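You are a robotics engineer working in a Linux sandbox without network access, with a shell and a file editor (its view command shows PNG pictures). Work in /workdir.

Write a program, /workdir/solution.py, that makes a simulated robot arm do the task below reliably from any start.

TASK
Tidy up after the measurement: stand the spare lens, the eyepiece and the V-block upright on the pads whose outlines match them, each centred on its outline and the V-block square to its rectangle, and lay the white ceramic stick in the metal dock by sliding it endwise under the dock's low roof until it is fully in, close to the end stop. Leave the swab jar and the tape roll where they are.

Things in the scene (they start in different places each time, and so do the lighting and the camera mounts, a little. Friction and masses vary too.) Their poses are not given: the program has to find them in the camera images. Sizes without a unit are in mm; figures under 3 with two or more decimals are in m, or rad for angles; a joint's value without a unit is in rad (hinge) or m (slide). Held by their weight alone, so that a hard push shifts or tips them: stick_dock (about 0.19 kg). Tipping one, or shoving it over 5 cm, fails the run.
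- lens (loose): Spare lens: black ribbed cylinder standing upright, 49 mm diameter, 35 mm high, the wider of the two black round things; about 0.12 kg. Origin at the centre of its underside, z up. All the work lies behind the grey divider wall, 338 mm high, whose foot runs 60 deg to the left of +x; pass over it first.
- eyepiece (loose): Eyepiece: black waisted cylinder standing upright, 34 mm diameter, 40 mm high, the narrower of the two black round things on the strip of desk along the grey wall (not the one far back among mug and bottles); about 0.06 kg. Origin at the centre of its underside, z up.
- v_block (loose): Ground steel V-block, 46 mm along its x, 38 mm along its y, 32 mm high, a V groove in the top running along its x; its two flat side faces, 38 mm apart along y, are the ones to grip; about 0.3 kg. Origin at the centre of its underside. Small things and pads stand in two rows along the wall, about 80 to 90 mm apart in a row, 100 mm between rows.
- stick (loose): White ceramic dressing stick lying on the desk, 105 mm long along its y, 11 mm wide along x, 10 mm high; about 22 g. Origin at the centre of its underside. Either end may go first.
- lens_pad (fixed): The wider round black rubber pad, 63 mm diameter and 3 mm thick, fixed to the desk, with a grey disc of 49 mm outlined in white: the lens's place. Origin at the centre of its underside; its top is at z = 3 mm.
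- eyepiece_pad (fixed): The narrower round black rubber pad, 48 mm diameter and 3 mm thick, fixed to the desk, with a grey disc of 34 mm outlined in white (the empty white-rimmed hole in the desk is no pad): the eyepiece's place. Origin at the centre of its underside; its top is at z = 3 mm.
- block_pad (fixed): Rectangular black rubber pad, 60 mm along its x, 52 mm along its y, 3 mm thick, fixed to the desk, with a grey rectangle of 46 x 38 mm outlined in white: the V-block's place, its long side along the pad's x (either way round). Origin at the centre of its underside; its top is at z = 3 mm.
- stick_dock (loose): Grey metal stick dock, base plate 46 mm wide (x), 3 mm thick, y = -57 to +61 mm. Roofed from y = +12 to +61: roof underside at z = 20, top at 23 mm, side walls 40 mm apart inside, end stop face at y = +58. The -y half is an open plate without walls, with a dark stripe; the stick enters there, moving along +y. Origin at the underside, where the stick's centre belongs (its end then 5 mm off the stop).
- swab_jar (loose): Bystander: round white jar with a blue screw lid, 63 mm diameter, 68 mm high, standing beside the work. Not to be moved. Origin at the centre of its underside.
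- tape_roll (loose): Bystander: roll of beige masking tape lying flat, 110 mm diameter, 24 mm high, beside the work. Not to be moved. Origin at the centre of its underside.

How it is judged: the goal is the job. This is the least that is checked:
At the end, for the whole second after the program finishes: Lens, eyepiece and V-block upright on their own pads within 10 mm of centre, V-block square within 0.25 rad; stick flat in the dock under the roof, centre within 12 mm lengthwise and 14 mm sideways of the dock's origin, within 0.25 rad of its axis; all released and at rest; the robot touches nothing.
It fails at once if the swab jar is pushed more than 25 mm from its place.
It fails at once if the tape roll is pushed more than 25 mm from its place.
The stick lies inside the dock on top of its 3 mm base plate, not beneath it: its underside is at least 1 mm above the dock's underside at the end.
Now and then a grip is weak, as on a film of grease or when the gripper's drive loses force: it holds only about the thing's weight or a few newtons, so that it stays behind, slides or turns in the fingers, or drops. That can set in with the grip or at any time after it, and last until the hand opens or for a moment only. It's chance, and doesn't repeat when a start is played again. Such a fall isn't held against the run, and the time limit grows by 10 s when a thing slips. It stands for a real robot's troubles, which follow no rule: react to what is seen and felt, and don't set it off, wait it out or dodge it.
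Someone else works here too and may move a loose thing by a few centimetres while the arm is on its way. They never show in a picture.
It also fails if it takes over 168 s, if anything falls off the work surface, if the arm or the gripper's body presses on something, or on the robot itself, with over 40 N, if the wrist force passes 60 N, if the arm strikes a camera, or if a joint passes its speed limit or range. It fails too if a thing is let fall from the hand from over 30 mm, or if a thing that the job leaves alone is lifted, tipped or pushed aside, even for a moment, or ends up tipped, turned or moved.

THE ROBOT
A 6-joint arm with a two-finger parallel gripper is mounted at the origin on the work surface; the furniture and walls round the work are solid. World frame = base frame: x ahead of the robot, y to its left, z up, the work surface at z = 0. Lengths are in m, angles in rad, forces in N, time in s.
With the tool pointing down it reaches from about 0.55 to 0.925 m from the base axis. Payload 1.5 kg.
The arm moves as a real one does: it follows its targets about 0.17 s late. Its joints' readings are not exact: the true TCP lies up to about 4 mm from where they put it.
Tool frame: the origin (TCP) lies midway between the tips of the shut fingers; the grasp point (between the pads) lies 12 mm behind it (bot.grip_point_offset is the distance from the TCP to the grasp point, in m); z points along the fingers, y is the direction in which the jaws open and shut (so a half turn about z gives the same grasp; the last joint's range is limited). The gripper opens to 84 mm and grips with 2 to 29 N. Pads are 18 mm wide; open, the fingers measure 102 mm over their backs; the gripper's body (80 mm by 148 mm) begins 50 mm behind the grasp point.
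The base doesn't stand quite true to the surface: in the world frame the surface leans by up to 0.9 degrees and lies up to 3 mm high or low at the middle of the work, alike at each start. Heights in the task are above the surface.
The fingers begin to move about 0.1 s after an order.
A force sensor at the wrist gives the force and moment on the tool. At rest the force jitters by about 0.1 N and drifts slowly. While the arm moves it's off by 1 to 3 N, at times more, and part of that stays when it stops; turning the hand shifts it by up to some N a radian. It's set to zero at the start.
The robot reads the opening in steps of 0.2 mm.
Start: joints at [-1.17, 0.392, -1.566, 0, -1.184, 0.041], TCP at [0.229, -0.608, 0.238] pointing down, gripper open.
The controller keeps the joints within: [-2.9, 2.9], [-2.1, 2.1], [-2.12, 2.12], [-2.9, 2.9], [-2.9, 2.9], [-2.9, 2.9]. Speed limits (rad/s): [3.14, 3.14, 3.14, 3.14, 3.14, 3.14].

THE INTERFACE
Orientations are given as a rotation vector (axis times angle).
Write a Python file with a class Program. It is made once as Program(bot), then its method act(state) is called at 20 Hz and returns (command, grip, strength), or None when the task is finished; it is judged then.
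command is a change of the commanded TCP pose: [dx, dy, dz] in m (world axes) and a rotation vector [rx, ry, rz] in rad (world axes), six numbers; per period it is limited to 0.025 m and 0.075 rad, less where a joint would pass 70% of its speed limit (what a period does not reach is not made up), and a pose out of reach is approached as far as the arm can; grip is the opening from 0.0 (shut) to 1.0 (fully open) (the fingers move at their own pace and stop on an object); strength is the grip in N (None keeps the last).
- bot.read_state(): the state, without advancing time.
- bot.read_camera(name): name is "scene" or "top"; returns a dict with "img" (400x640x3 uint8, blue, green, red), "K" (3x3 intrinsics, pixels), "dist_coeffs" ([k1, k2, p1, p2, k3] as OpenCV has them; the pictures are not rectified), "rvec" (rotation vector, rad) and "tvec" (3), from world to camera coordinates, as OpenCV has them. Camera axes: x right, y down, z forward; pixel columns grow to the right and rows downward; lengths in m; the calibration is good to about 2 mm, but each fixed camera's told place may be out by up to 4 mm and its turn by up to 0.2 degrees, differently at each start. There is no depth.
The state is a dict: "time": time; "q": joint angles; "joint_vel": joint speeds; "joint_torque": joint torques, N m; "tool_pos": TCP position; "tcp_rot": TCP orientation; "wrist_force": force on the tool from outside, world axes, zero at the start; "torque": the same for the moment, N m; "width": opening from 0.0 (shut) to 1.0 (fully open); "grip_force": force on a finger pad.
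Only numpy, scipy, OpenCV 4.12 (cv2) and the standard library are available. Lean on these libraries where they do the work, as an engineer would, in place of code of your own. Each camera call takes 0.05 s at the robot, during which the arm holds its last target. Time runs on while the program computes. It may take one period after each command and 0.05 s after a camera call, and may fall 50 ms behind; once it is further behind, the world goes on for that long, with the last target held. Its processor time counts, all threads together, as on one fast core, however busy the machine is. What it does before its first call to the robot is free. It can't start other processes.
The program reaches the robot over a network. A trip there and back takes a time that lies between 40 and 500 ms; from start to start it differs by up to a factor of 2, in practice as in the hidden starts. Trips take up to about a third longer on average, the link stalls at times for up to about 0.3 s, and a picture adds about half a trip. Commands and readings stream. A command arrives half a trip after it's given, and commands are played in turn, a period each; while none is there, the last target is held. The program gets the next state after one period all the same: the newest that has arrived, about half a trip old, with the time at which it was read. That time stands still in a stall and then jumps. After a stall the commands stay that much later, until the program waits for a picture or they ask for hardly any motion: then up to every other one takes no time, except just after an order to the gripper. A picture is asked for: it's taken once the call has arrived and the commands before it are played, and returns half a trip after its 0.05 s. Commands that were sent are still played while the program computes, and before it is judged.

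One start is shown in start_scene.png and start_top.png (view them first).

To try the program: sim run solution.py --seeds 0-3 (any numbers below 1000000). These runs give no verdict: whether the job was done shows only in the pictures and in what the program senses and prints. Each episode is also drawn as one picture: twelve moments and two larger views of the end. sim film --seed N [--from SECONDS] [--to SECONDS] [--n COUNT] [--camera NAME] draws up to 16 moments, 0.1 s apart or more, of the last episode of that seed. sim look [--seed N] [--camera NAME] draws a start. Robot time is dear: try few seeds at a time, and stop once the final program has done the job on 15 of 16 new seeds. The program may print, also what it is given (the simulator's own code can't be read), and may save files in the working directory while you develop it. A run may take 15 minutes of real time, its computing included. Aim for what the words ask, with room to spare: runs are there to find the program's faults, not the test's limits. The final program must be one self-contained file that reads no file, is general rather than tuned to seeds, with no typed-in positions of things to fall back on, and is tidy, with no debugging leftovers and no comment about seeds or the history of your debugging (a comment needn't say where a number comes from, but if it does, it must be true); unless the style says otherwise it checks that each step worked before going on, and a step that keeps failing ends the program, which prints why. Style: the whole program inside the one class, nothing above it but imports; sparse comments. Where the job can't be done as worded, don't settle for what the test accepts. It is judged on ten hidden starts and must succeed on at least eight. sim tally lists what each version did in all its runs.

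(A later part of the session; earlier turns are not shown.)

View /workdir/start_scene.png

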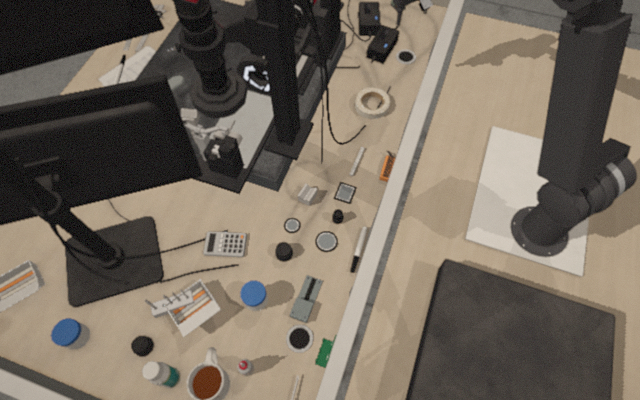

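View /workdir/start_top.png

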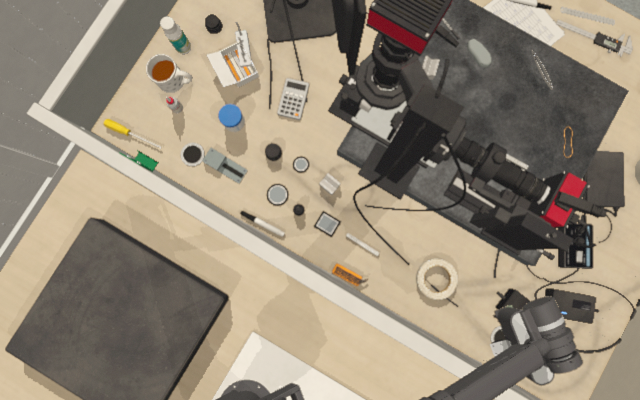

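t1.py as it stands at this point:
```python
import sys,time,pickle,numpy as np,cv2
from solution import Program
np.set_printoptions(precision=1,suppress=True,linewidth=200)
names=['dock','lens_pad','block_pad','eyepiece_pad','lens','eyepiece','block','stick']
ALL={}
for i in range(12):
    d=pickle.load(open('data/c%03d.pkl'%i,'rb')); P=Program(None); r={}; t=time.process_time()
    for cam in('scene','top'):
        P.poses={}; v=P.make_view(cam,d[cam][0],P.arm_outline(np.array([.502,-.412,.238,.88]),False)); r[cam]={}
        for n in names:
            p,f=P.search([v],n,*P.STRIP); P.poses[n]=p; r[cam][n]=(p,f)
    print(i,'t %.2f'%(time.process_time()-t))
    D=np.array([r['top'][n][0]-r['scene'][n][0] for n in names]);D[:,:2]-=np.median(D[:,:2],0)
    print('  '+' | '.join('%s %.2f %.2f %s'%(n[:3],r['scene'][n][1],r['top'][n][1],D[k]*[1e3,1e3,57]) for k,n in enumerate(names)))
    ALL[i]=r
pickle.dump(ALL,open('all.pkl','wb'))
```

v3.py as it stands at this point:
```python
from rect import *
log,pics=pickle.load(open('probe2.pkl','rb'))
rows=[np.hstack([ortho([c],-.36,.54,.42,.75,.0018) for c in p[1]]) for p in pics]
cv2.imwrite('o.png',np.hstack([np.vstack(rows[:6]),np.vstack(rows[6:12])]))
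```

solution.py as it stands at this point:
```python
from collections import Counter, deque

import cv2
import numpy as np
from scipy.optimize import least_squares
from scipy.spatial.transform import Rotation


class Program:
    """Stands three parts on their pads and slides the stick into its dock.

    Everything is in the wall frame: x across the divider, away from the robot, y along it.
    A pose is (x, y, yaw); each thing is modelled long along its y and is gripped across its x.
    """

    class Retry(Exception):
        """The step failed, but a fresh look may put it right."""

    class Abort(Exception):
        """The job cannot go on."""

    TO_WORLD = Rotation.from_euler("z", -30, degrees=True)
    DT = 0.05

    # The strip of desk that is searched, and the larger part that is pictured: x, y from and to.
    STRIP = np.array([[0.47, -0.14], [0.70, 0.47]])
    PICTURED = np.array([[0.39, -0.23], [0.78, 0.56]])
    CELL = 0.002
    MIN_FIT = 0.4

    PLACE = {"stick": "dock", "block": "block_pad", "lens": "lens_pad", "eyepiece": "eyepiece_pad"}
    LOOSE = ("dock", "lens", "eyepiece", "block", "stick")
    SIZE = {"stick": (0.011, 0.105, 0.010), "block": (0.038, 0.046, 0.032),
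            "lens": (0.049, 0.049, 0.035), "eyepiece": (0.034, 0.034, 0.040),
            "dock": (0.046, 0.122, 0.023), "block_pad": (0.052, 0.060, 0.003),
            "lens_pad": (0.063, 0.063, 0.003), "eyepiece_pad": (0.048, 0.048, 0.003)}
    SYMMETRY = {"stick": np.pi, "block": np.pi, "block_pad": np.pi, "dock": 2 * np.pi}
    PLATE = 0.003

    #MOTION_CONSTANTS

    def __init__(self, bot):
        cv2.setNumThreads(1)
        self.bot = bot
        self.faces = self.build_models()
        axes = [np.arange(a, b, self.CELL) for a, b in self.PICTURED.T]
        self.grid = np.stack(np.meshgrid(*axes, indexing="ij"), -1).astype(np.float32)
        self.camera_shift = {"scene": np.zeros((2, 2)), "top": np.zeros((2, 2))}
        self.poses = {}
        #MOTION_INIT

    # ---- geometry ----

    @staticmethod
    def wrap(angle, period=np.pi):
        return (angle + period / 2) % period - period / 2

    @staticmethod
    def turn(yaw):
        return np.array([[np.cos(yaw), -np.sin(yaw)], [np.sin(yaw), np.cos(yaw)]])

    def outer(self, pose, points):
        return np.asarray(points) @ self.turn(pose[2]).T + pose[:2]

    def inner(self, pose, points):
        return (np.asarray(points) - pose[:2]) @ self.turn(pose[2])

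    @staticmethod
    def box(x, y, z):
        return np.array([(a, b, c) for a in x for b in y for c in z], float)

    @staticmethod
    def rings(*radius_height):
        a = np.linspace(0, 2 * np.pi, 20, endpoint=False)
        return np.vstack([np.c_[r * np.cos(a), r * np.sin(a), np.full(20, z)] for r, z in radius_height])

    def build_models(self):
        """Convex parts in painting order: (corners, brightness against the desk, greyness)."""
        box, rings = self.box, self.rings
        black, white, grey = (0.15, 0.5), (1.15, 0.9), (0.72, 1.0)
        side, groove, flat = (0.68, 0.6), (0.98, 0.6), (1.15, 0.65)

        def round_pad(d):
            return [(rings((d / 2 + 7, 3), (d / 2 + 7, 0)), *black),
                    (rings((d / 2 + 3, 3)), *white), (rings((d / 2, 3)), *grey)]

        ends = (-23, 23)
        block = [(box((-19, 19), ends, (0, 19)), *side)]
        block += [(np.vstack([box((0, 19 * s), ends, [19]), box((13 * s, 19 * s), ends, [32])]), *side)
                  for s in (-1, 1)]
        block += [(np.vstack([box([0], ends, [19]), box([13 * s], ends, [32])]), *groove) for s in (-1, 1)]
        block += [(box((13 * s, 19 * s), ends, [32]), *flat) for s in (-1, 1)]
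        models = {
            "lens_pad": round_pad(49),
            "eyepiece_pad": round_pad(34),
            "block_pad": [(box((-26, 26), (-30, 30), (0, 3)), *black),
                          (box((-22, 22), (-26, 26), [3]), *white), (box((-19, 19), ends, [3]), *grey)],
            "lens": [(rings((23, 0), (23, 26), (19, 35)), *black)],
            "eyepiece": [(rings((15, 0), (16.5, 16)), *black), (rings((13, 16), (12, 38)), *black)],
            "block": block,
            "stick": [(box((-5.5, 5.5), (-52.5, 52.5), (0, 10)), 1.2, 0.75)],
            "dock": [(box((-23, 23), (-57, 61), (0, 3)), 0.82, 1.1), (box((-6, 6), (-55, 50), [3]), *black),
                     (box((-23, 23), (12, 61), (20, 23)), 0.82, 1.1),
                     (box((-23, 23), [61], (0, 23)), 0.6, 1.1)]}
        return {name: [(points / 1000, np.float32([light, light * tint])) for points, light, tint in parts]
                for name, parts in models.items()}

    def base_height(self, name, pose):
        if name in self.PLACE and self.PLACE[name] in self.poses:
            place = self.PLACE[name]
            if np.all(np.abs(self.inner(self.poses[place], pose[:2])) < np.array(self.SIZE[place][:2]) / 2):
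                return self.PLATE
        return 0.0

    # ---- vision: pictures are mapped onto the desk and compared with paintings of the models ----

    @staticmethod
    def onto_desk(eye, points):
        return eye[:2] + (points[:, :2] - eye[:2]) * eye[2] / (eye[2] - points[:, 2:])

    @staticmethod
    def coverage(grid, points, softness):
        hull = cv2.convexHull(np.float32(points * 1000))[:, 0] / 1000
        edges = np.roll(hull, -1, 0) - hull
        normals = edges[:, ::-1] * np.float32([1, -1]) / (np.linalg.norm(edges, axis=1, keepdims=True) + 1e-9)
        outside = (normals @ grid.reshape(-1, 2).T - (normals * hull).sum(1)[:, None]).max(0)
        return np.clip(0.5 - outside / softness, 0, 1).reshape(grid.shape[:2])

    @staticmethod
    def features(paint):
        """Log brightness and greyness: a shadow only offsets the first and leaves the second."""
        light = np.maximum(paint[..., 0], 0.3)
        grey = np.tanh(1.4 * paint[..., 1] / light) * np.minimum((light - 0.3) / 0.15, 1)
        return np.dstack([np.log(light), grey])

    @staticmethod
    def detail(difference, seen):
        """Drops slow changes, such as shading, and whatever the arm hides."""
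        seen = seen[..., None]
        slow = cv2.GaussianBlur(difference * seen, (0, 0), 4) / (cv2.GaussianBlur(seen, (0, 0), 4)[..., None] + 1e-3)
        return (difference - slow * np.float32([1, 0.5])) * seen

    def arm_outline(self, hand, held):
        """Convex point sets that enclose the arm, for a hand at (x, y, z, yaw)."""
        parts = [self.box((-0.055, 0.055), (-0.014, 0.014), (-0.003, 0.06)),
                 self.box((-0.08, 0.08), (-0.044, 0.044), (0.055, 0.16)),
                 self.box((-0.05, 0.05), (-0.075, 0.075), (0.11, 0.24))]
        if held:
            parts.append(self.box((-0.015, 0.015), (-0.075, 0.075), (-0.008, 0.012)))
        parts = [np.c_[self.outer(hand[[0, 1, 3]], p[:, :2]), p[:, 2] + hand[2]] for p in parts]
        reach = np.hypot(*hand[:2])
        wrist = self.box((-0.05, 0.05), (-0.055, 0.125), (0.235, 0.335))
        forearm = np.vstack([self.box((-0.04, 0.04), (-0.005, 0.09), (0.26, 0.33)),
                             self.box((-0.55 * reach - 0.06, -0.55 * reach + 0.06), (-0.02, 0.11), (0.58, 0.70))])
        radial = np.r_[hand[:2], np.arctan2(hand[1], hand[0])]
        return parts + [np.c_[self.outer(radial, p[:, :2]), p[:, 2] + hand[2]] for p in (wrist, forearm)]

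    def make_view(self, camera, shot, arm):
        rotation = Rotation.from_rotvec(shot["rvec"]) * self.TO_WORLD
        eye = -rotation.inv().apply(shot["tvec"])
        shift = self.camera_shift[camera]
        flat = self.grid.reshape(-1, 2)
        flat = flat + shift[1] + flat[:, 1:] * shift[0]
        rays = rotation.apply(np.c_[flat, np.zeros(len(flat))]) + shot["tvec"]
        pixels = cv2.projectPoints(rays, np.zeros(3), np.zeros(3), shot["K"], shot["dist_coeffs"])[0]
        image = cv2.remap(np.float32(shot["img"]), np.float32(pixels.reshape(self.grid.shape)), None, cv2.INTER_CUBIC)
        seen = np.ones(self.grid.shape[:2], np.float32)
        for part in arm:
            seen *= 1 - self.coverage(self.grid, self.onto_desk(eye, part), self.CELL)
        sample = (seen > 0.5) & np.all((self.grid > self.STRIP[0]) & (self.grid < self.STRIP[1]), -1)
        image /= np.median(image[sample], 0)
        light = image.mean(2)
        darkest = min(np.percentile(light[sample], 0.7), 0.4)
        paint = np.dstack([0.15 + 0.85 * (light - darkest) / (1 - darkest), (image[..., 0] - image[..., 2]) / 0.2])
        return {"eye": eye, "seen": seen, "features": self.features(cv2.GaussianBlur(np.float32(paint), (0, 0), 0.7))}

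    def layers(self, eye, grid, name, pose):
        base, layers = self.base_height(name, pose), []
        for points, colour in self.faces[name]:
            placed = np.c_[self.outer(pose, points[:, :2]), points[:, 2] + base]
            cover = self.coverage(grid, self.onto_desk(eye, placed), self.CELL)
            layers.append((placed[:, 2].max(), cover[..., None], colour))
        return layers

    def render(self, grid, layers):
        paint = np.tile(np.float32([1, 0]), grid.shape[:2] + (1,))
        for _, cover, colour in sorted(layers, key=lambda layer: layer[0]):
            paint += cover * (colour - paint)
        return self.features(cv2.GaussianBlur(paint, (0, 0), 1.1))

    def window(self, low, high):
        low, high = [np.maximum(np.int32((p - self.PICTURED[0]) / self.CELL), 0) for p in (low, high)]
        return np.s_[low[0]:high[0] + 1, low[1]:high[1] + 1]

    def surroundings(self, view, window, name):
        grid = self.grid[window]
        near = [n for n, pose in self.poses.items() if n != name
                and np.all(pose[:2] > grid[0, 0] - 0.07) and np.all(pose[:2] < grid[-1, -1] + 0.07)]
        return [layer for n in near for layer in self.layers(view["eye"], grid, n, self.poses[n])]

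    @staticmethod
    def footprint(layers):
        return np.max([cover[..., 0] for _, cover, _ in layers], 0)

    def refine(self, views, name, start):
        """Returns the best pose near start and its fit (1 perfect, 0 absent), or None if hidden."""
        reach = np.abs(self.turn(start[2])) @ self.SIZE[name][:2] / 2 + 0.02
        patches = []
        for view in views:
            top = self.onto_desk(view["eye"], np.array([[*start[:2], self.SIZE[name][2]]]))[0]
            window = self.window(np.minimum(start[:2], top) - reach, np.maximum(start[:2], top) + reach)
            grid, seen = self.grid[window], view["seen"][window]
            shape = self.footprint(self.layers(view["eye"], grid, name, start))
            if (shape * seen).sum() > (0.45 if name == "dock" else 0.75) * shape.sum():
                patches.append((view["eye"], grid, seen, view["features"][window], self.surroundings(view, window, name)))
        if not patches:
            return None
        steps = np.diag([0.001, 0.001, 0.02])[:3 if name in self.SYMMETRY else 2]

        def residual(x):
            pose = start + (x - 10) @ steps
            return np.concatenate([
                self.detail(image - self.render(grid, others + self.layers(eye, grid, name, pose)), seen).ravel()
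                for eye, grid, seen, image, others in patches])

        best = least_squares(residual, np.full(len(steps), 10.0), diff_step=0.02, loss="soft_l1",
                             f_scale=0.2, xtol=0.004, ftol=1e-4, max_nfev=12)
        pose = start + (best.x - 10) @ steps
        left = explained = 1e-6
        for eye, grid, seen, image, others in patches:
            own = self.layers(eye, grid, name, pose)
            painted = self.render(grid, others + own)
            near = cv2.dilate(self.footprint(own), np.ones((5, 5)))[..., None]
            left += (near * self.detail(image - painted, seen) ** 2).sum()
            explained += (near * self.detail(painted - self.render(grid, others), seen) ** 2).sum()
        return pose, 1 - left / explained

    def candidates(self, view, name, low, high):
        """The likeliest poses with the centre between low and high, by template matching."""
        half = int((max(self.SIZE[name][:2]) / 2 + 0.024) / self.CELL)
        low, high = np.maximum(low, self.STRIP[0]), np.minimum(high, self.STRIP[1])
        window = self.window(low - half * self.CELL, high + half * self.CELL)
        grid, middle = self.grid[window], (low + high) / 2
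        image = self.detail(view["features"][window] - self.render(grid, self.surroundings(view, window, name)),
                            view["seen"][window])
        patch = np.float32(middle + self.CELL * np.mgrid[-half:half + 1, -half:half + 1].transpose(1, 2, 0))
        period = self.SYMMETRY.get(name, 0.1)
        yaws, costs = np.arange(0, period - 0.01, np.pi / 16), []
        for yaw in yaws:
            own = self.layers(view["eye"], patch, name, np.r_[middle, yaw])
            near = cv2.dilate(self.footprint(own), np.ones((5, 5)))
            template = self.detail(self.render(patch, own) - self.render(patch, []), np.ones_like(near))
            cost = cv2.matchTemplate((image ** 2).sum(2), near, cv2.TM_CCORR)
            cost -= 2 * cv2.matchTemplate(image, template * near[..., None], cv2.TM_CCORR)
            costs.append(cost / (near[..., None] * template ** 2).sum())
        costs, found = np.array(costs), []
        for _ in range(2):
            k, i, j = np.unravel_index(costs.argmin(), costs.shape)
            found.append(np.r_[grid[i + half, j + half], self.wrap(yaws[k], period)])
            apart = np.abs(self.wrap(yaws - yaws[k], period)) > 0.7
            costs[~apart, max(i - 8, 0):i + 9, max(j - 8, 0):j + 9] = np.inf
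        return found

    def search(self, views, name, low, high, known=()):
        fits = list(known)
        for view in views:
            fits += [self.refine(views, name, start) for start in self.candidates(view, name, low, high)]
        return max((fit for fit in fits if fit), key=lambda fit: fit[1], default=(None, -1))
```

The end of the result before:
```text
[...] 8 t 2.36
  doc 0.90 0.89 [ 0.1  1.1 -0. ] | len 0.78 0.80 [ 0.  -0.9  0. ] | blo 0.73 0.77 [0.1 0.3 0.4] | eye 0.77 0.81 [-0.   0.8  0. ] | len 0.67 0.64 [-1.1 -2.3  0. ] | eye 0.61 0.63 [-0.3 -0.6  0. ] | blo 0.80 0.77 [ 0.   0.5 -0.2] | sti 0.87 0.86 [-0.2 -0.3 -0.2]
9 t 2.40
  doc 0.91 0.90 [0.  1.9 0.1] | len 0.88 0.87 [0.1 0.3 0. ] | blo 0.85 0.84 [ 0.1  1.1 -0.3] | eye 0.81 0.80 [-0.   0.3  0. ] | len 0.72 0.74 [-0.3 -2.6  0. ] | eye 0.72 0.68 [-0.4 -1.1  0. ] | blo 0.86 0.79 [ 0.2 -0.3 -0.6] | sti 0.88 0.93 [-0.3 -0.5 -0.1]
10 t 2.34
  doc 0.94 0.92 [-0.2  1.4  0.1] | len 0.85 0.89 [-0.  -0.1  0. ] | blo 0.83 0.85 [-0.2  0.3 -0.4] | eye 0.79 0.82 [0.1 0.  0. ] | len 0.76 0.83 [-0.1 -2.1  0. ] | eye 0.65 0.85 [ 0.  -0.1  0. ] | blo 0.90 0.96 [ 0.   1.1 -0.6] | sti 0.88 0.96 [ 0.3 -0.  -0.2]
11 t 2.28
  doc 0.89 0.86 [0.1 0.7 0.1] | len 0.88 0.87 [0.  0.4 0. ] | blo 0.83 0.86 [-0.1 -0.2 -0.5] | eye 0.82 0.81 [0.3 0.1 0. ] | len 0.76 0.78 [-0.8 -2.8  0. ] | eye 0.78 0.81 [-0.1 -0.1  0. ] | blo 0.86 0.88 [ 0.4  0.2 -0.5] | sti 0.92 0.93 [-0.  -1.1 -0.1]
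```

```bash
cd /workdir; cat > t3.py <<'E'
import pickle,numpy as np,cv2
from scipy.optimize import least_squares
from solution import Program
np.set_printoptions(precision=2,suppress=True,linewidth=200)
ALL=pickle.load(open('all.pkl','rb')); S=[]
for i in range(12):
    d=pickle.load(open('data/c%03d.pkl'%i,'rb')); P=Program(None); r=ALL[i]
    N=[n for n in r['top'] if n not in('lens','eyepiece')]
    A=np.array([r['scene'][n][0][:2] for n in N]);B=np.array([r['top'][n][0][:2] for n in N])
    P.camera_shift['scene']=np.polyfit(B[:,1],A-B,1)
    P.poses={n:p[0] for n,p in r['top'].items()}
    S.append((P,[P.make_view(c,d[c][0],[]) for c in('scene','top')]))
rings,box=Program.rings,Program.box
black, white, grey = (0.15, 0.5), (1.15, 0.9), (0.72, 1.0)
M={'lens':([23,2,23,26,19,35,.15],lambda p:[(rings((p[0],0),(p[2],p[3]),(p[4],35)),p[6],.5)]),
'eyepiece':([15,16.5,16,13,12,38,.15],lambda p:[(rings((p[0],0),(p[1],p[2])),p[6],.5),(rings((p[3],p[2]),(p[4],p[5])),p[6],.5)]),
'lens_pad':([31.5,27.5,24.5,1.15,.72,.15],lambda p:[(rings((p[0],3),(p[0],0)),p[5],.5),(rings((p[1],3)),p[3],.9),(rings((p[2],3)),p[4],1)]),
'stick':([5.5,52.5,1.2,.75],lambda p:[(box((-p[0],p[0]),(-p[1],p[1]),(0,10)),p[2],p[3])]),
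'dock':([6,-55,.82,1.1,.15],lambda p:[(box((-23, 23), (-57, 61), (0, 3)),p[2],p[3]),(box((-p[0],p[0]),(p[1],50),[3]),p[4],.5),(box((-23, 23), (12, 61), (20, 23)), p[2],p[3])])}
for name,(p0,f) in M.items():
    p=np.array(p0,float)
    for it in range(3):
        def setm(p):
            for P,_ in S: P.faces[name]=[(q/1000,np.float32([l,l*t])) for q,l,t in f(p)]
        setm(p); fits=[]
        for P,V in S: P.poses[name],q=P.refine(V,name,P.poses[name]); fits.append(q)
        W=[]
        for P,V in S:
            for v in V:
                c=P.poses[name][:2]; h=max(P.SIZE[name][:2])/2+.03; w=P.window(c-h,c+h); W.append((P,v,w,P.surroundings(v,w,name)))
        def res(p):
            setm(p)
            return np.concatenate([P.detail(v['features'][w]-P.render(P.grid[w],o+P.layers(v['eye'],P.grid[w],name,P.poses[name])),v['seen'][w]).ravel() for P,v,w,o in W])
        p=least_squares(res,p,diff_step=.01,x_scale=np.abs(p0),max_nfev=8).x
        print(name,np.mean(fits).round(3),p)
    setm(p)
    print(' cam diff',np.mean([P.refine(V[1:],name,P.poses[name])[0]-P.refine(V[:1],name,P.poses[name])[0] for P,V in S],0)*1e3)
E
OPENBLAS_NUM_THREADS=1 python3 t3.py
```

```text
lens 0.668 [23.43 49.71 23.16  9.41 18.53 35.   -0.05]
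lens 0.853 [  23.49 -299.45   23.2     6.29   18.38   35.     -0.08]
lens 0.86 [  23.49 -598.94   23.25    5.45   18.37   35.     -0.09]
 cam diff [ 0.06 -0.16  0.  ]
eyepiece 0.729 [14.87 15.47 12.8  12.28 11.7  38.97 -0.18]
eyepiece 0.856 [14.88 15.47 12.42 13.25 11.54 39.56 -0.19]
eyepiece 0.856 [14.88 15.47 12.42 13.25 11.54 39.56 -0.19]
 cam diff [ 0.  -0.1  0. ]
lens_pad 0.857 [29.97 26.73 25.13  1.82  0.95 -0.09]
lens_pad 0.938 [29.96 26.74 25.09  1.8   0.94 -0.1 ]
lens_pad 0.939 [29.96 26.74 25.09  1.8   0.94 -0.1 ]
 cam diff [ 0.11 -0.6   0.  ]
stick 0.914 [ 4.47 50.9   1.21  1.03]
stick 0.962 [ 4.47 50.9   1.21  1.03]
stick 0.962 [ 4.47 50.9   1.21  1.03]
 cam diff [-0.02  0.16  1.39]
dock 0.898 [  5.93 -55.35   0.82   1.     0.22]
dock 0.907 [  5.91 -55.27   0.82   1.     0.22]
dock 0.907 [  5.9  -55.25   0.82   1.     0.22]
 cam diff [-0.03  0.08  0.67]
```

```bash
cd /workdir; python3 - <<'E'
s=open('solution.py').read()
a=s.index('        black, white, grey ='); b=s.index('        ends = (-23, 23)')
s=s[:a]+'''        black, white, grey, metal = (0.0, 0.0), (1.7, 0.9), (0.9, 1.0), (0.82, 1.0)
        side, groove, flat = (0.68, 0.6), (0.98, 0.6), (1.15, 0.65)

        def round_pad(r):
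            return [(rings((r + 5.5, 3), (r + 5.5, 0)), *black),
                    (rings((r + 2.2, 3)), *white), (rings((r + 0.6, 3)), *grey)]

'''+s[b:]
a=s.index('        models = {'); b=s.index('        return {name: [(points')
s=s[:a]+'''        models = {
            "lens_pad": round_pad(24.5),
            "eyepiece_pad": round_pad(17),
            "block_pad": [(box((-24.8, 24.8), (-28.8, 28.8), (0, 3)), *black),
                          (box((-21.2, 21.2), (-25.2, 25.2), [3]), *white),
                          (box((-19.6, 19.6), (-23.6, 23.6), [3]), *grey)],
            "lens": [(rings((23.5, 0), (23.3, 6), (18.5, 35)), *black)],
            "eyepiece": [(rings((15, 0), (15.5, 12.5)), *black), (rings((13.3, 12.5), (11.6, 40)), *black)],
            "block": block,
            "stick": [(box((-4.6, 4.6), (-51, 51), (0, 10)), 1.2, 1.0)],
            "dock": [(box((-23, 23), (-57, 61), (0, 3)), *metal), (box((-6, 6), (-55, 50), [3]), 0.2, 0.5),
                     (box((-23, 23), (12, 61), (20, 23)), *metal)]}
'''+s[b:]
s=s.replace('"""Convex parts in painting order: (corners, brightness against the desk, greyness)."""','"""Convex parts as they look in the pictures: corners in mm, brightness against the desk, greyness."""')
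s=s.replace('''    #MOTION_CONSTANTS
''','''    PARK = np.array([0.525, -0.17, 0.22, 0.0])
    TRAVEL = 0.075          # height of the empty hand between things
    STICK_GRIP = 0.012      # the stick is held this far behind its centre, to keep the fingers off the roof
    STICK_ENTRY = -0.047    # where the stick's centre comes down in the dock
    OPENING, STRENGTH = 0.084, 24.0
    TRIES = 5
''')
s=s.replace('''        #MOTION_INIT
''','''        self.in_view = set()
        self.hand_error = np.zeros(2)    # where the hand really is, less where the robot puts it
        self.desk = []                   # touched desk heights, (y, z)
        self.state = self.target = self.held = None
        self.history = deque(maxlen=12)
        self.opening = self.OPENING
        self.steps = self.run()

    def act(self, state):
        self.state = state
        self.history.append(state)
        if self.target is None:
            self.target = self.hand()
        before = self.target.copy()
        try:
            next(self.steps)
        except StopIteration:
            return None
        change = self.target - before
        command = np.r_[self.TO_WORLD.apply(change[:3]), 0, 0, change[3]]
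        return command, self.opening / self.OPENING, self.STRENGTH
''')
s+='''
    def shoot(self):
        arm = self.arm_outline(self.hand(), self.held)
        return {camera: (self.bot.read_camera(camera), arm) for camera in self.camera_shift}

    def survey(self):
        """Finds everything with each camera alone, then shifts both cameras to their common mean."""
        names = ("lens_pad", "block_pad", "eyepiece_pad") + self.LOOSE
        shots, found = self.shoot(), []
        for camera, shot in shots.items():
            view, self.poses = self.make_view(camera, *shot), {}
            for name in names:
                pose, fit = self.search([view], name, *self.STRIP)
                if fit > self.MIN_FIT:
                    self.poses[name] = pose
            found.append(self.poses)
        scene, top = found
        both = [n for n in names if n in scene and n in top and np.hypot(*(scene[n] - top[n])[:2]) < 0.02]
        if len(both) < 5:
            raise self.Retry("the two cameras do not agree on where things are")
        gap = np.polyfit([top[n][1] for n in both], [(scene[n] - top[n])[:2] for n in both], 1)
        self.camera_shift = {"scene": gap / 2, "top": -gap / 2}
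        views = [self.make_view(camera, *shot) for camera, shot in shots.items()]
        self.poses = {n: top[n] for n in both}
        for name in names:
            if name in both:
                pose, fit = self.refine(views, name, top[name]) or (None, -1)
            else:
                pose, fit = self.search(views, name, *self.STRIP)
            if fit < self.MIN_FIT:
                self.camera_shift = {camera: np.zeros((2, 2)) for camera in shots}
                raise self.Retry(f"cannot find the {name}")
            self.poses[name] = pose

    def look(self, everywhere=False):
        """Updates the loose things that the arm does not hide."""
        views = [self.make_view(camera, *shot) for camera, shot in self.shoot().items()]
        self.in_view = set()
        for name in self.LOOSE:
            last = self.poses.get(name)
            known = None if last is None else self.refine(views, name, last)
            if not known:
                continue
            pose, fit = known
            if fit < 0.7:
                pose, fit = self.search(views, name, last[:2] - 0.07, last[:2] + 0.07, [known])
            if fit < 0.6 and everywhere:
                pose, fit = self.search(views, name, *self.STRIP, [(pose, fit)])
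            if fit > self.MIN_FIT:
                self.poses[name] = pose
                self.in_view.add(name)

    # ---- motion: generators that change self.target, (x, y, z, yaw), once a period ----

    def hand(self, state=None):
        state = state or self.state
        to_wall = self.TO_WORLD.inv()
        jaws = (to_wall * Rotation.from_rotvec(state["tcp_rot"])).apply([0, -1, 0])
        return np.r_[to_wall.apply(state["tool_pos"]), np.arctan2(jaws[1], jaws[0])]

    def width(self):
        return self.state["width"] * self.OPENING

    def upward_force(self, periods):
        return np.mean([state["wrist_force"][2] for state in list(self.history)[-periods:]])

    def desk_height(self, y):
        return np.interp(y, *np.transpose(sorted(self.desk))) if self.desk else 0.0

    def tick(self):
        yield
        if self.held and self.width() < 0.5 * self.SIZE[self.held][0]:
            name = self.held
            self.let_go(self.hand(self.history[-6]))
            raise self.Retry(f"the {name} slipped out of the fingers")

    def wait(self, seconds, until=lambda: False):
        end = self.state["time"] + seconds
        while self.state["time"] < end:
            if until():
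                return True
            yield from self.tick()
        return False

    def settle(self):
        def arrived():
            error = self.hand() - self.target
            return np.linalg.norm(error[:3]) < 0.0012 and abs(self.wrap(error[3], 2 * np.pi)) < 0.01

        if not (yield from self.wait(2.0, arrived)) and np.linalg.norm((self.hand() - self.target)[:3]) > 0.004:
            raise self.Retry("the arm did not reach its target")

    def move(self, goal, speed=0.22):
        start = self.target.copy()
        span = goal - start
        distance = np.linalg.norm(span[:3])
        seconds = max(distance / speed, 1.9 * np.sqrt(distance), abs(span[3]) / 0.9, self.DT)
        for phase in np.linspace(0, np.pi, int(seconds / self.DT) + 2)[1:]:
            self.target = start + span * (1 - np.cos(phase)) / 2
            yield from self.tick()

    def move_to_height(self, z, speed=0.15):
        yield from self.move(np.r_[self.target[:2], z, self.target[3]], speed)

    def lower(self, floor, gentle_below=-1.0):
        """Descends to floor; returns the height at which it met something first, or None.

        The target leads the measured height by a few mm only, which bounds the force whatever the delay.
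        """
        yield from self.settle()
        yield from self.wait(0.15)
        rest = self.upward_force(3)
        deadline = self.state["time"] + 4 + (self.target[2] - floor) / 0.004
        while self.state["time"] < deadline:
            z = self.hand()[2]
            if self.upward_force(1) - rest > 2.5:
                self.target[2] = max(self.target[2], z - 0.0008)
                yield from self.wait(0.5)
                if self.upward_force(3) - rest > 2.0:
                    z = self.hand()[2]
                    self.target[2] = z
                    return z
            elif z < floor + 0.001:
                return None
            lowest = max(floor, z - 0.0055, min(gentle_below, z - 0.0025))
            self.target[2] = min(self.target[2], max(lowest, self.target[2] - 0.001))
            yield from self.tick()
        raise self.Retry("the arm is held up on its way down")

    def close_on(self, name):
        self.opening = 0.0
        yield from self.wait(2.0, lambda: self.state["grip_force"] > 0.7 * self.STRENGTH or self.width() < 0.002)
        yield from self.wait(0.2)
        size = self.SIZE[name][0]
        if not 0.7 * size < self.width() < size + 0.004:
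            raise self.Retry(f"the fingers closed to {self.width() * 1000:.0f} mm on the {name}")
        if self.state["grip_force"] < 0.5 * self.STRENGTH:
            raise self.Retry(f"the grip on the {name} is weak")
        self.held = name
        self.in_hand = self.poses.pop(name) - np.r_[0, 0, self.target[3]]
        self.in_hand[:2] = 0, self.inner(self.true_pose(self.target), self.in_hand[:2])[1]

    def true_pose(self, hand):
        return np.r_[hand[:2] + self.hand_error, hand[3]]

    def let_go(self, hand):
        pose = self.true_pose(hand)
        self.poses[self.held] = np.r_[self.outer(pose, self.in_hand[:2]), pose[2] + self.in_hand[2]]
        self.held = None

    def open_fingers(self):
        self.opening = min(self.width() + 0.016, self.OPENING)
        if not (yield from self.wait(2.0, lambda: self.width() > self.opening - 0.004)):
            raise self.Abort("the fingers do not open")

    def back_away(self):
        """Sets down whatever is in the hand, opens it and rises."""
        ground = self.desk_height(self.target[1])
        if self.held:
            try:
                self.target[:3] = self.target[:3]
                yield from self.lower(ground)
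                self.let_go(self.target)
            except self.Retry as trouble:
                if self.held:
                    raise self.Abort(f"cannot set the {self.held} down: {trouble}")
        if self.opening == 0.0:
            yield from self.open_fingers()
        yield from self.move_to_height(max(self.target[2], ground + self.TRAVEL))

    # ---- room for the fingers and for what they carry ----

    def discs(self, name, pose):
        """The outline of a thing as discs: x, y, radius."""
        width, length, _ = self.SIZE[name]
        if name == "stick":
            along, radius = np.linspace(-0.047, 0.047, 8), 0.007
        elif name == "dock":
            along, radius = [0.037], 0.032
        else:
            along, radius = [0.0], 0.028 if name == "block" else width / 2
        return np.c_[self.outer(pose, [(0, y) for y in along]), np.full(len(along), radius)]

    def finger_discs(self, pose, opening):
        return np.c_[self.outer(pose, [(s * (opening / 2 + 0.004), 0) for s in (-1, 1)]), [0.011, 0.011]]

    def clearance(self, discs, ignore):
        others = np.vstack([self.discs(n, self.poses[n]) for n in self.LOOSE if n in self.poses and n not in ignore])
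        return (np.linalg.norm(discs[:, None, :2] - others[:, :2], axis=2) - discs[:, 2:] - others[:, 2]).min()

    def jaw_pose(self, name, pose):
        """The hand's pose round a thing at pose, and the room left beside the open fingers."""
        turns = [0] if name in self.SYMMETRY else [0, 0.4, -0.4, 0.8, -0.8, -1.2, -1.57]
        options = []
        for turn in turns:
            yaw = self.wrap(pose[2] + 0.4) - 0.4 if name in self.SYMMETRY else turn
            jaws = np.r_[pose[:2], yaw]
            options.append((jaws, self.clearance(self.finger_discs(jaws, self.SIZE[name][0] + 0.026), [name])))
        return max(options, key=lambda option: min(option[1], 0.008))

    def route(self, goal):
        """The shortest low way to goal that keeps the load off other things, or None."""
        start, name = self.target, self.held
        ways = [[]] + [[(x, start[1]), (x, goal[1])] for x in np.arange(0.52, 0.661, 0.01)]
        ways += [[(start[0], y), (goal[0], y)] for y in np.arange(0.05, 0.36, 0.02)]
        ways += [[(x, start[1] + lead), (x, goal[1] - lead)] for x in np.arange(0.56, 0.611, 0.01)
                 for lead in [np.sign(goal[1] - start[1]) * 0.03]]
        ways = [np.array([start[:2], *way, goal[:2]]) for way in ways]
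        ignore = ["dock"] if name == "stick" else []

        def room(hand):
            pose = self.true_pose(hand)
            load = self.discs(name, np.r_[self.outer(pose, self.in_hand[:2]), pose[2] + self.in_hand[2]])
            return self.clearance(np.vstack([load, self.finger_discs(pose, self.SIZE[name][0])]), ignore)

        needed = max(min(0.012, room(start) - 0.002, room(goal) - 0.002), 0.003)
        for way in sorted(ways, key=lambda way: np.linalg.norm(np.diff(way, axis=0), axis=1).sum()):
            if np.any((way[1:-1, 0] > 0.615) & (way[1:-1, 1] < 0.11)):    # the measuring column stands there
                continue
            covered = np.r_[0, np.cumsum(np.linalg.norm(np.diff(way, axis=0), axis=1))] + 1e-9
            hands = np.c_[way, np.full(len(way), goal[2]), start[3] + (goal[3] - start[3]) * covered / covered[-1]]
            if all(room(hand) > needed for a, b in zip(hands, hands[1:])
                   for hand in np.linspace(a, b, int(np.linalg.norm((b - a)[:2]) / 0.015) + 2)):
                return hands[1:]
        return None

    def carry(self, goal):
        """Lifts the load to goal's height and takes it there, round the other things if it can."""
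        way = self.route(goal)
        if way is None:
            high = goal[2] + 0.035
            way = [np.r_[goal[:2], high, goal[3]], goal]
        yield from self.move_to_height(way[0][2], 0.08)
        for hand in way:
            yield from self.move(hand, 0.14)

    # ---- the job ----

    def aim(self, pose, z):
        return np.r_[pose[:2] - self.hand_error, z, pose[2]]

    def park_and_look(self):
        yield from self.move(self.PARK)
        yield from self.settle()
        self.look(everywhere=True)

    def go_and_see(self, name):
        """Looks from right beside the thing, on the side where the arm leaves it in the scene camera's view."""
        x, y, yaw = self.poses[name]
        yaw = self.wrap(yaw + 0.4) - 0.4 if name in self.SYMMETRY else 0.0
        beside = y - self.SIZE[name][1] / 2 - 0.045 - 0.04 * abs(np.sin(yaw))
        x = np.clip(x, 0.525, 0.60 if beside < 0.11 else 0.65)
        yield from self.move(np.array([x, beside, self.desk_height(y) + self.TRAVEL, np.clip(yaw, -0.3, 0.3)]))
        yield from self.settle()
        self.look()
        if name not in self.in_view:
            yield from self.park_and_look()
        if name not in self.in_view:
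            raise self.Retry(f"cannot find the {name}, or it has fallen over")

    def reach_down(self, pose):
        """Goes over pose and down to just above the things near it."""
        ground = self.desk_height(pose[1])
        near = [self.SIZE[n][2] for n in self.LOOSE if np.hypot(*(self.poses[n] - pose)[:2]) < 0.09]
        yield from self.move(self.aim(pose, ground + self.TRAVEL))
        yield from self.move_to_height(ground + max(near + [0.01]) + 0.01)

    def touch(self, expected, slack):
        z = yield from self.lower(expected - slack, gentle_below=expected + 0.004)
        if z is None or z > expected + slack:
            raise self.Retry("the fingertips did not find the surface where it should be")
        return z

    def measure_dock_height(self):
        self.opening = 0.012
        yield from self.go_and_see("dock")
        dock = self.poses["dock"]
        spot = np.r_[self.outer(dock, [0, -0.025]), self.wrap(dock[2])]
        yield from self.reach_down(spot)
        z = yield from self.touch(self.PLATE, 0.01)
        self.desk.append((spot[1], z - self.PLATE))
        yield from self.back_away()

    def misfit(self, name):
        """Offset and turn of a thing from its place, in the place's frame."""
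        pose, place = self.poses[name], self.poses[self.PLACE[name]]
        return self.inner(place, pose[:2]), self.wrap(pose[2] - place[2]) if name in self.SYMMETRY else 0.0

    def in_place(self, name, tolerance):
        (across, along), turn = self.misfit(name)
        off = max(abs(across) - 0.003, abs(along)) if name == "stick" else np.hypot(across, along)
        return off < tolerance and abs(turn) < 22 * tolerance

    def deliver_part(self, name):
        tips = 0.009
        jaws, _ = self.jaw_pose(name, self.poses[name])
        base = self.desk_height(jaws[1]) + self.base_height(name, self.poses[name])
        self.opening = self.SIZE[name][0] + 0.026
        yield from self.reach_down(jaws)
        if (yield from self.lower(base + tips)) is not None:
            raise self.Retry(f"a finger came down on something beside the {name}")
        yield from self.close_on(name)

        jaws, _ = self.jaw_pose(name, self.poses[self.PLACE[name]])
        if name in self.SYMMETRY:
            jaws[2] = self.target[3] + self.wrap(jaws[2] - self.target[3])
        jaws[:2] = self.outer(jaws, -self.in_hand[:2])
        pad = self.desk_height(jaws[1]) + self.PLATE
        # High enough for the fingers to close over a part that stays behind.
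        yield from self.carry(self.aim(jaws, max(base, pad) + self.SIZE[name][2] + 0.003))
        yield from self.lower(pad + tips - 0.005, gentle_below=pad + tips + 0.001)

    def stick_hand(self, along):
        """The hand's pose that puts the held stick on the dock's axis, its centre at along."""
        dock = self.poses["dock"]
        jaws = np.r_[self.outer(dock, [0, along]), self.target[3] + self.wrap(dock[2] - self.target[3])]
        jaws[:2] = self.outer(jaws, -self.in_hand[:2])
        return jaws

    def deliver_stick(self, name):
        tips, hover = 0.002, 0.003
        stick, dock = self.poses[name], self.poses["dock"]
        (across, along), turn = self.misfit(name)
        entered = abs(across) < 0.017 and abs(turn) < 0.35 and self.STICK_ENTRY < along < 0.015
        jaws, _ = self.jaw_pose(name, stick)
        jaws[:2] = self.outer(np.r_[stick[:2], dock[2] + turn], [0, -self.STICK_GRIP - max(along, 0) * entered])
        base = self.base_height(name, jaws)
        self.opening = self.SIZE[name][0] + 0.026
        yield from self.reach_down(jaws)
        expected = self.desk_height(jaws[1]) + base
        z = yield from self.touch(expected - 0.002 * (len(self.desk) < 2), 0.009 if len(self.desk) < 2 else 0.006)
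        if len(self.desk) < 2 and not base:
            self.desk.append((jaws[1], z))
        yield from self.move_to_height(z + tips)
        yield from self.close_on(name)

        level = self.desk_height(dock[1]) + self.PLATE + tips
        if entered:
            yield from self.move_to_height(level + hover)
        else:
            above = max(level, z) + 0.028
            yield from self.carry(self.aim(self.stick_hand(self.STICK_ENTRY), above))
            for _ in range(3):
                yield from self.settle()
                self.look()
                goal = self.aim(self.stick_hand(self.STICK_ENTRY), above)
                if "dock" not in self.in_view:
                    raise self.Retry("cannot see the dock")
                moved = np.hypot(*(goal - self.target)[:2])
                yield from self.carry(goal)
                if moved < 0.008:
                    break
            z = yield from self.lower(level + hover, gentle_below=level + 0.008)
            if z is not None and z > level + 0.009:
                raise self.Retry("the stick came down on something")
        yield from self.move(self.aim(self.stick_hand(0.0), self.target[2]), 0.04)
        yield from self.lower(level - 0.003, gentle_below=level + 0.01)

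    def tidy(self, name):
        yield from self.go_and_see(name)
        if self.in_place(name, 0.004):
            return
        yield from (self.deliver_stick if name == "stick" else self.deliver_part)(name)
        across = self.turn(self.target[3])[:, 0]
        self.let_go(self.target)
        expected = self.poses[name]
        yield from self.back_away()
        yield from self.go_and_see(name)
        # The jaws centred the thing, so what it is off across them is the hand's error against the cameras.
        error = (self.poses[name] - expected)[:2]
        if np.hypot(*error) < 0.012:
            self.hand_error += across * (error @ across)
        if not self.in_place(name, 0.004 if self.state["time"] < 110 else 0.006):
            raise self.Retry(f"the {name} is {np.hypot(*self.misfit(name)[0]) * 1000:.0f} mm off its place")

    def hindered(self, name):
        place = self.poses[self.PLACE[name]]
        if name == "stick":
            room = self.clearance(self.discs(name, np.r_[self.outer(place, [0, self.STICK_ENTRY]), place[2]]),
                                  [name, "dock"])
        else:
            room = self.clearance(self.discs(name, place), [name])
        return min(room, self.jaw_pose(name, self.poses[name])[1]) < 0.003

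    def attempt(self, step, failures, label):
        try:
            yield from step
            return True
        except self.Retry as trouble:
            failures[label] += 1
            print(f"{self.state['time']:.1f} s: {trouble}")
            yield from self.back_away()
            if failures[label] >= self.TRIES:
                raise self.Abort(f"{label}: failed {self.TRIES} times, last because {trouble}")
            return False

    def first_look(self):
        yield from self.wait(0.1)
        self.survey()

    def run(self):
        failures, pending = Counter(), list(self.PLACE)
        try:
            while not (yield from self.attempt(self.first_look(), failures, "survey")):
                pass
            yield from self.move(self.PARK)
            while not (yield from self.attempt(self.measure_dock_height(), failures, "dock height")):
                pass
            while pending:
                name = min(pending, key=self.hindered)
                if (yield from self.attempt(self.tidy(name), failures, name)):
                    pending.remove(name)
                if not pending:
                    yield from self.attempt(self.park_and_look(), failures, "last look")
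                    pending = [n for n in self.PLACE if n not in self.in_view or not self.in_place(n, 0.0065)]
                    failures.update(pending)
                    if any(failures[n] > self.TRIES for n in pending):
                        raise self.Abort(f"the last look keeps finding fault with: {', '.join(pending)}")
            print("Done: everything is seen in its place.")
        except self.Abort as reason:
            print(f"Stopped: {reason}")
'''
s=s.replace("                self.target[:3] = self.target[:3]\n","")
s=s.replace("self.state = self.target = self.held = None","self.state = self.target = self.held = self.in_hand = None")
open('solution.py','w').write(s)
E
cat > mkdev.py <<'E'
s=open('solution.py').read().replace('class Program:','class Base:')
s+='''

import pickle, os, time
class Program(Base):
    def __init__(s,bot):
        super().__init__(bot); s.L=[]; s.S=[]; s.ev=[]; np.set_printoptions(precision=1,suppress=True,linewidth=200)
    def p(s,*a): s.ev.append(' '.join(['%.1f'%s.state['time']]+[str(x) for x in a]))
    def act(s,st):
        r=super().act(st); s.L.append((st,s.target.copy(),s.opening,s.held))
        if r is None or len(s.L)%200==0:
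            if not hasattr(s,'id'): s.id='%d_%04d'%(time.time()%100000,abs(s.poses['lens_pad'][1])*1e4)
        if r is None:
            pickle.dump((s.L,s.S,s.ev),open('logs/%s.pkl'%s.id,'wb'))
            print(s.id,'desk',np.array(s.desk).ravel()*1e3,'herr',s.hand_error*1e3,*['%s %s %.2f'%(n,s.misfit(n)[0]*1e3,s.misfit(n)[1]) for n in s.PLACE if n in s.poses])
            for e in s.ev:
                if 'MOVED' in e: print(e)
        return r
    def shoot(s):
        r=super().shoot(); s.S.append((s.state['time'],r,dict(s.poses),dict(s.camera_shift),s.hand(),s.held)); return r
    def refine(s,v,n,st):
        r=super().refine(v,n,st)
        if r and hasattr(s,'F'): s.F[n]=max(s.F.get(n,-9),round(float(r[1]),2))
        return r
    def look(s,everywhere=False):
        old=dict(s.poses); s.F={}; t=time.process_time(); super().look(everywhere)
        s.p('look',s.hand()[:3]*1e3,'cpu %.2f'%(time.process_time()-t),*['%s %.2f %s'%(n,s.F[n],(s.poses[n]-old[n])*[1e3,1e3,57] if n in s.in_view else 'LOST') for n in s.F])
        for n in s.in_view:
            if np.hypot(*(s.poses[n]-old[n])[:2])>.01: s.p('MOVED',n,(s.poses[n]-old[n])*[1e3,1e3,57],s.F[n])
    def lower(s,floor,gentle_below=-1.):
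        t=s.state['time']; i=len(s.L); z=yield from super().lower(floor,gentle_below)
        f=[l[0]['wrist_force'][2] for l in s.L[i:]]
        s.p('lower floor %.1f'%(floor*1e3),z and round(z*1e3,1),'took %.1f'%(s.state['time']-t),'F %.1f'%(max(f)-f[min(5,len(f)-1)])); return z
    def close_on(s,n):
        try: yield from super().close_on(n)
        finally: s.p('close',n,'%.1f %.1f'%(s.width()*1e3,s.state['grip_force']))
    def route(s,g):
        t=time.process_time(); r=super().route(g); s.p('route cpu %.2f'%(time.process_time()-t),None if r is None else (r[:,:2]*1e3).ravel()); return r
'''
open('dev.py','w').write(s)
E
cat > ev.py <<'E'
import pickle,sys,glob
for k in sys.argv[1:] or sorted(glob.glob('logs/*'))[-1:]:
    print('\n'.join(pickle.load(open(glob.glob('logs/*%s*'%k.replace('logs/',''))[0],'rb'))[2]))
E
cat > t4.py <<'E'
import pickle,numpy as np,cv2
from solution import Program
log,pics=pickle.load(open('probe2.pkl','rb')); P=Program(None); rows=[]
for st,shots in pics:
    P.state=st; r=[]
    for cam,s in zip(('scene','top'),shots):
        v=P.make_view(cam,s,P.arm_outline(P.hand(),None)); g=np.clip((v['features'][...,0]+1.3)*150,0,255)
        r.append(np.dstack([g,g,np.where(v['seen']>.5,g,g*.6+100)]).astype(np.uint8))
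    rows.append(np.hstack(r))
cv2.imwrite('o.png',np.hstack([np.vstack(rows[:6]),np.vstack(rows[6:12])]))
E
mkdir -p logs; python3 t4.py;OPENBLAS_NUM_THREADS=1 python3 t1.py | cut -c1-330 | tail -12
```

View /workdir/o.png

```text
6 t 2.77
  doc 0.93 0.91 [-0.3  1.2  0. ] | len 0.95 0.93 [0.2 0.  0. ] | blo 0.94 0.94 [-0.2 -0.  -0. ] | eye 0.94 0.93 [0.  0.5 0. ] | len 0.90 0.88 [ 0. -1.  0.] | eye 0.85 0.86 [-0.   0.3  0. ] | blo 0.92 0.89 [-0.  -0.6 -0.5] | sti 0.93 0.98 [ 0.1 -1.1 -0. ]
7 t 2.64
  doc 0.92 0.93 [-1.   1.5  0.4] | len 0.94 0.95 [-0.4  1.   0. ] | blo 0.91 0.91 [ 0.4 -1.2  0.6] | eye 0.91 0.91 [ 0.1 -0.3  0. ] | len 0.90 0.89 [-0.3  0.3  0. ] | eye 0.85 0.91 [ 0.4 -0.3  0. ] | blo 0.79 0.90 [-0.1  1.   0.3] | sti 0.92 0.98 [ 0.5 -0.3  0.5]
8 t 2.56
  doc 0.91 0.91 [ 0.1  0.8 -0. ] | len 0.91 0.86 [ 0.1 -1.1  0. ] | blo 0.89 0.88 [-0.  -0.1  0.1] | eye 0.90 0.89 [0.1 0.4 0. ] | len 0.81 0.76 [-0.1 -0.5  0. ] | eye 0.76 0.72 [-0.   0.1  0. ] | blo 0.80 0.77 [ 0.   0.4 -0.2] | sti 0.96 0.94 [-0.3 -0.5  0. ]
9 t 2.67
  doc 0.92 0.92 [-0.1  1.7  0.1] | len 0.96 0.93 [0.1 0.1 0. ] | blo 0.94 0.94 [ 0.1  0.8 -0.3] | eye 0.93 0.90 [-0.3 -0.1  0. ] | len 0.84 0.82 [-0.2  0.6  0. ] | eye 0.83 0.74 [ 0.1 -0.5  0. ] | blo 0.86 0.79 [ 0.2 -0.2 -0.6] | sti 0.94 0.97 [-0.4 -0.2  0. ]
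10 t 2.28
  doc 0.93 0.94 [-0.5  0.9  0.2] | len 0.93 0.94 [-0.  -0.7  0. ] | blo 0.93 0.94 [-0.2 -0.1 -1. ] | eye 0.91 0.92 [ 0.1 -0.3  0. ] | len 0.89 0.91 [ 0.  -0.3  0. ] | eye 0.80 0.90 [0.  0.9 0. ] | blo 0.90 0.96 [-0.2  1.  -0.6] | sti 0.93 0.97 [0.2 0.1 0.1]
11 t 2.38
  doc 0.89 0.90 [-0.1  0.7  0.2] | len 0.95 0.94 [-0.1  0.2  0. ] | blo 0.92 0.95 [-0.  -0.4 -0.3] | eye 0.93 0.92 [ 0.1 -0.1  0. ] | len 0.83 0.81 [ 0. -0.  0.] | eye 0.82 0.85 [0.3 0.  0. ] | blo 0.86 0.88 [ 0.4  0.3 -0.5] | sti 0.96 0.97 [-0.1 -0.6 -0.1]
```

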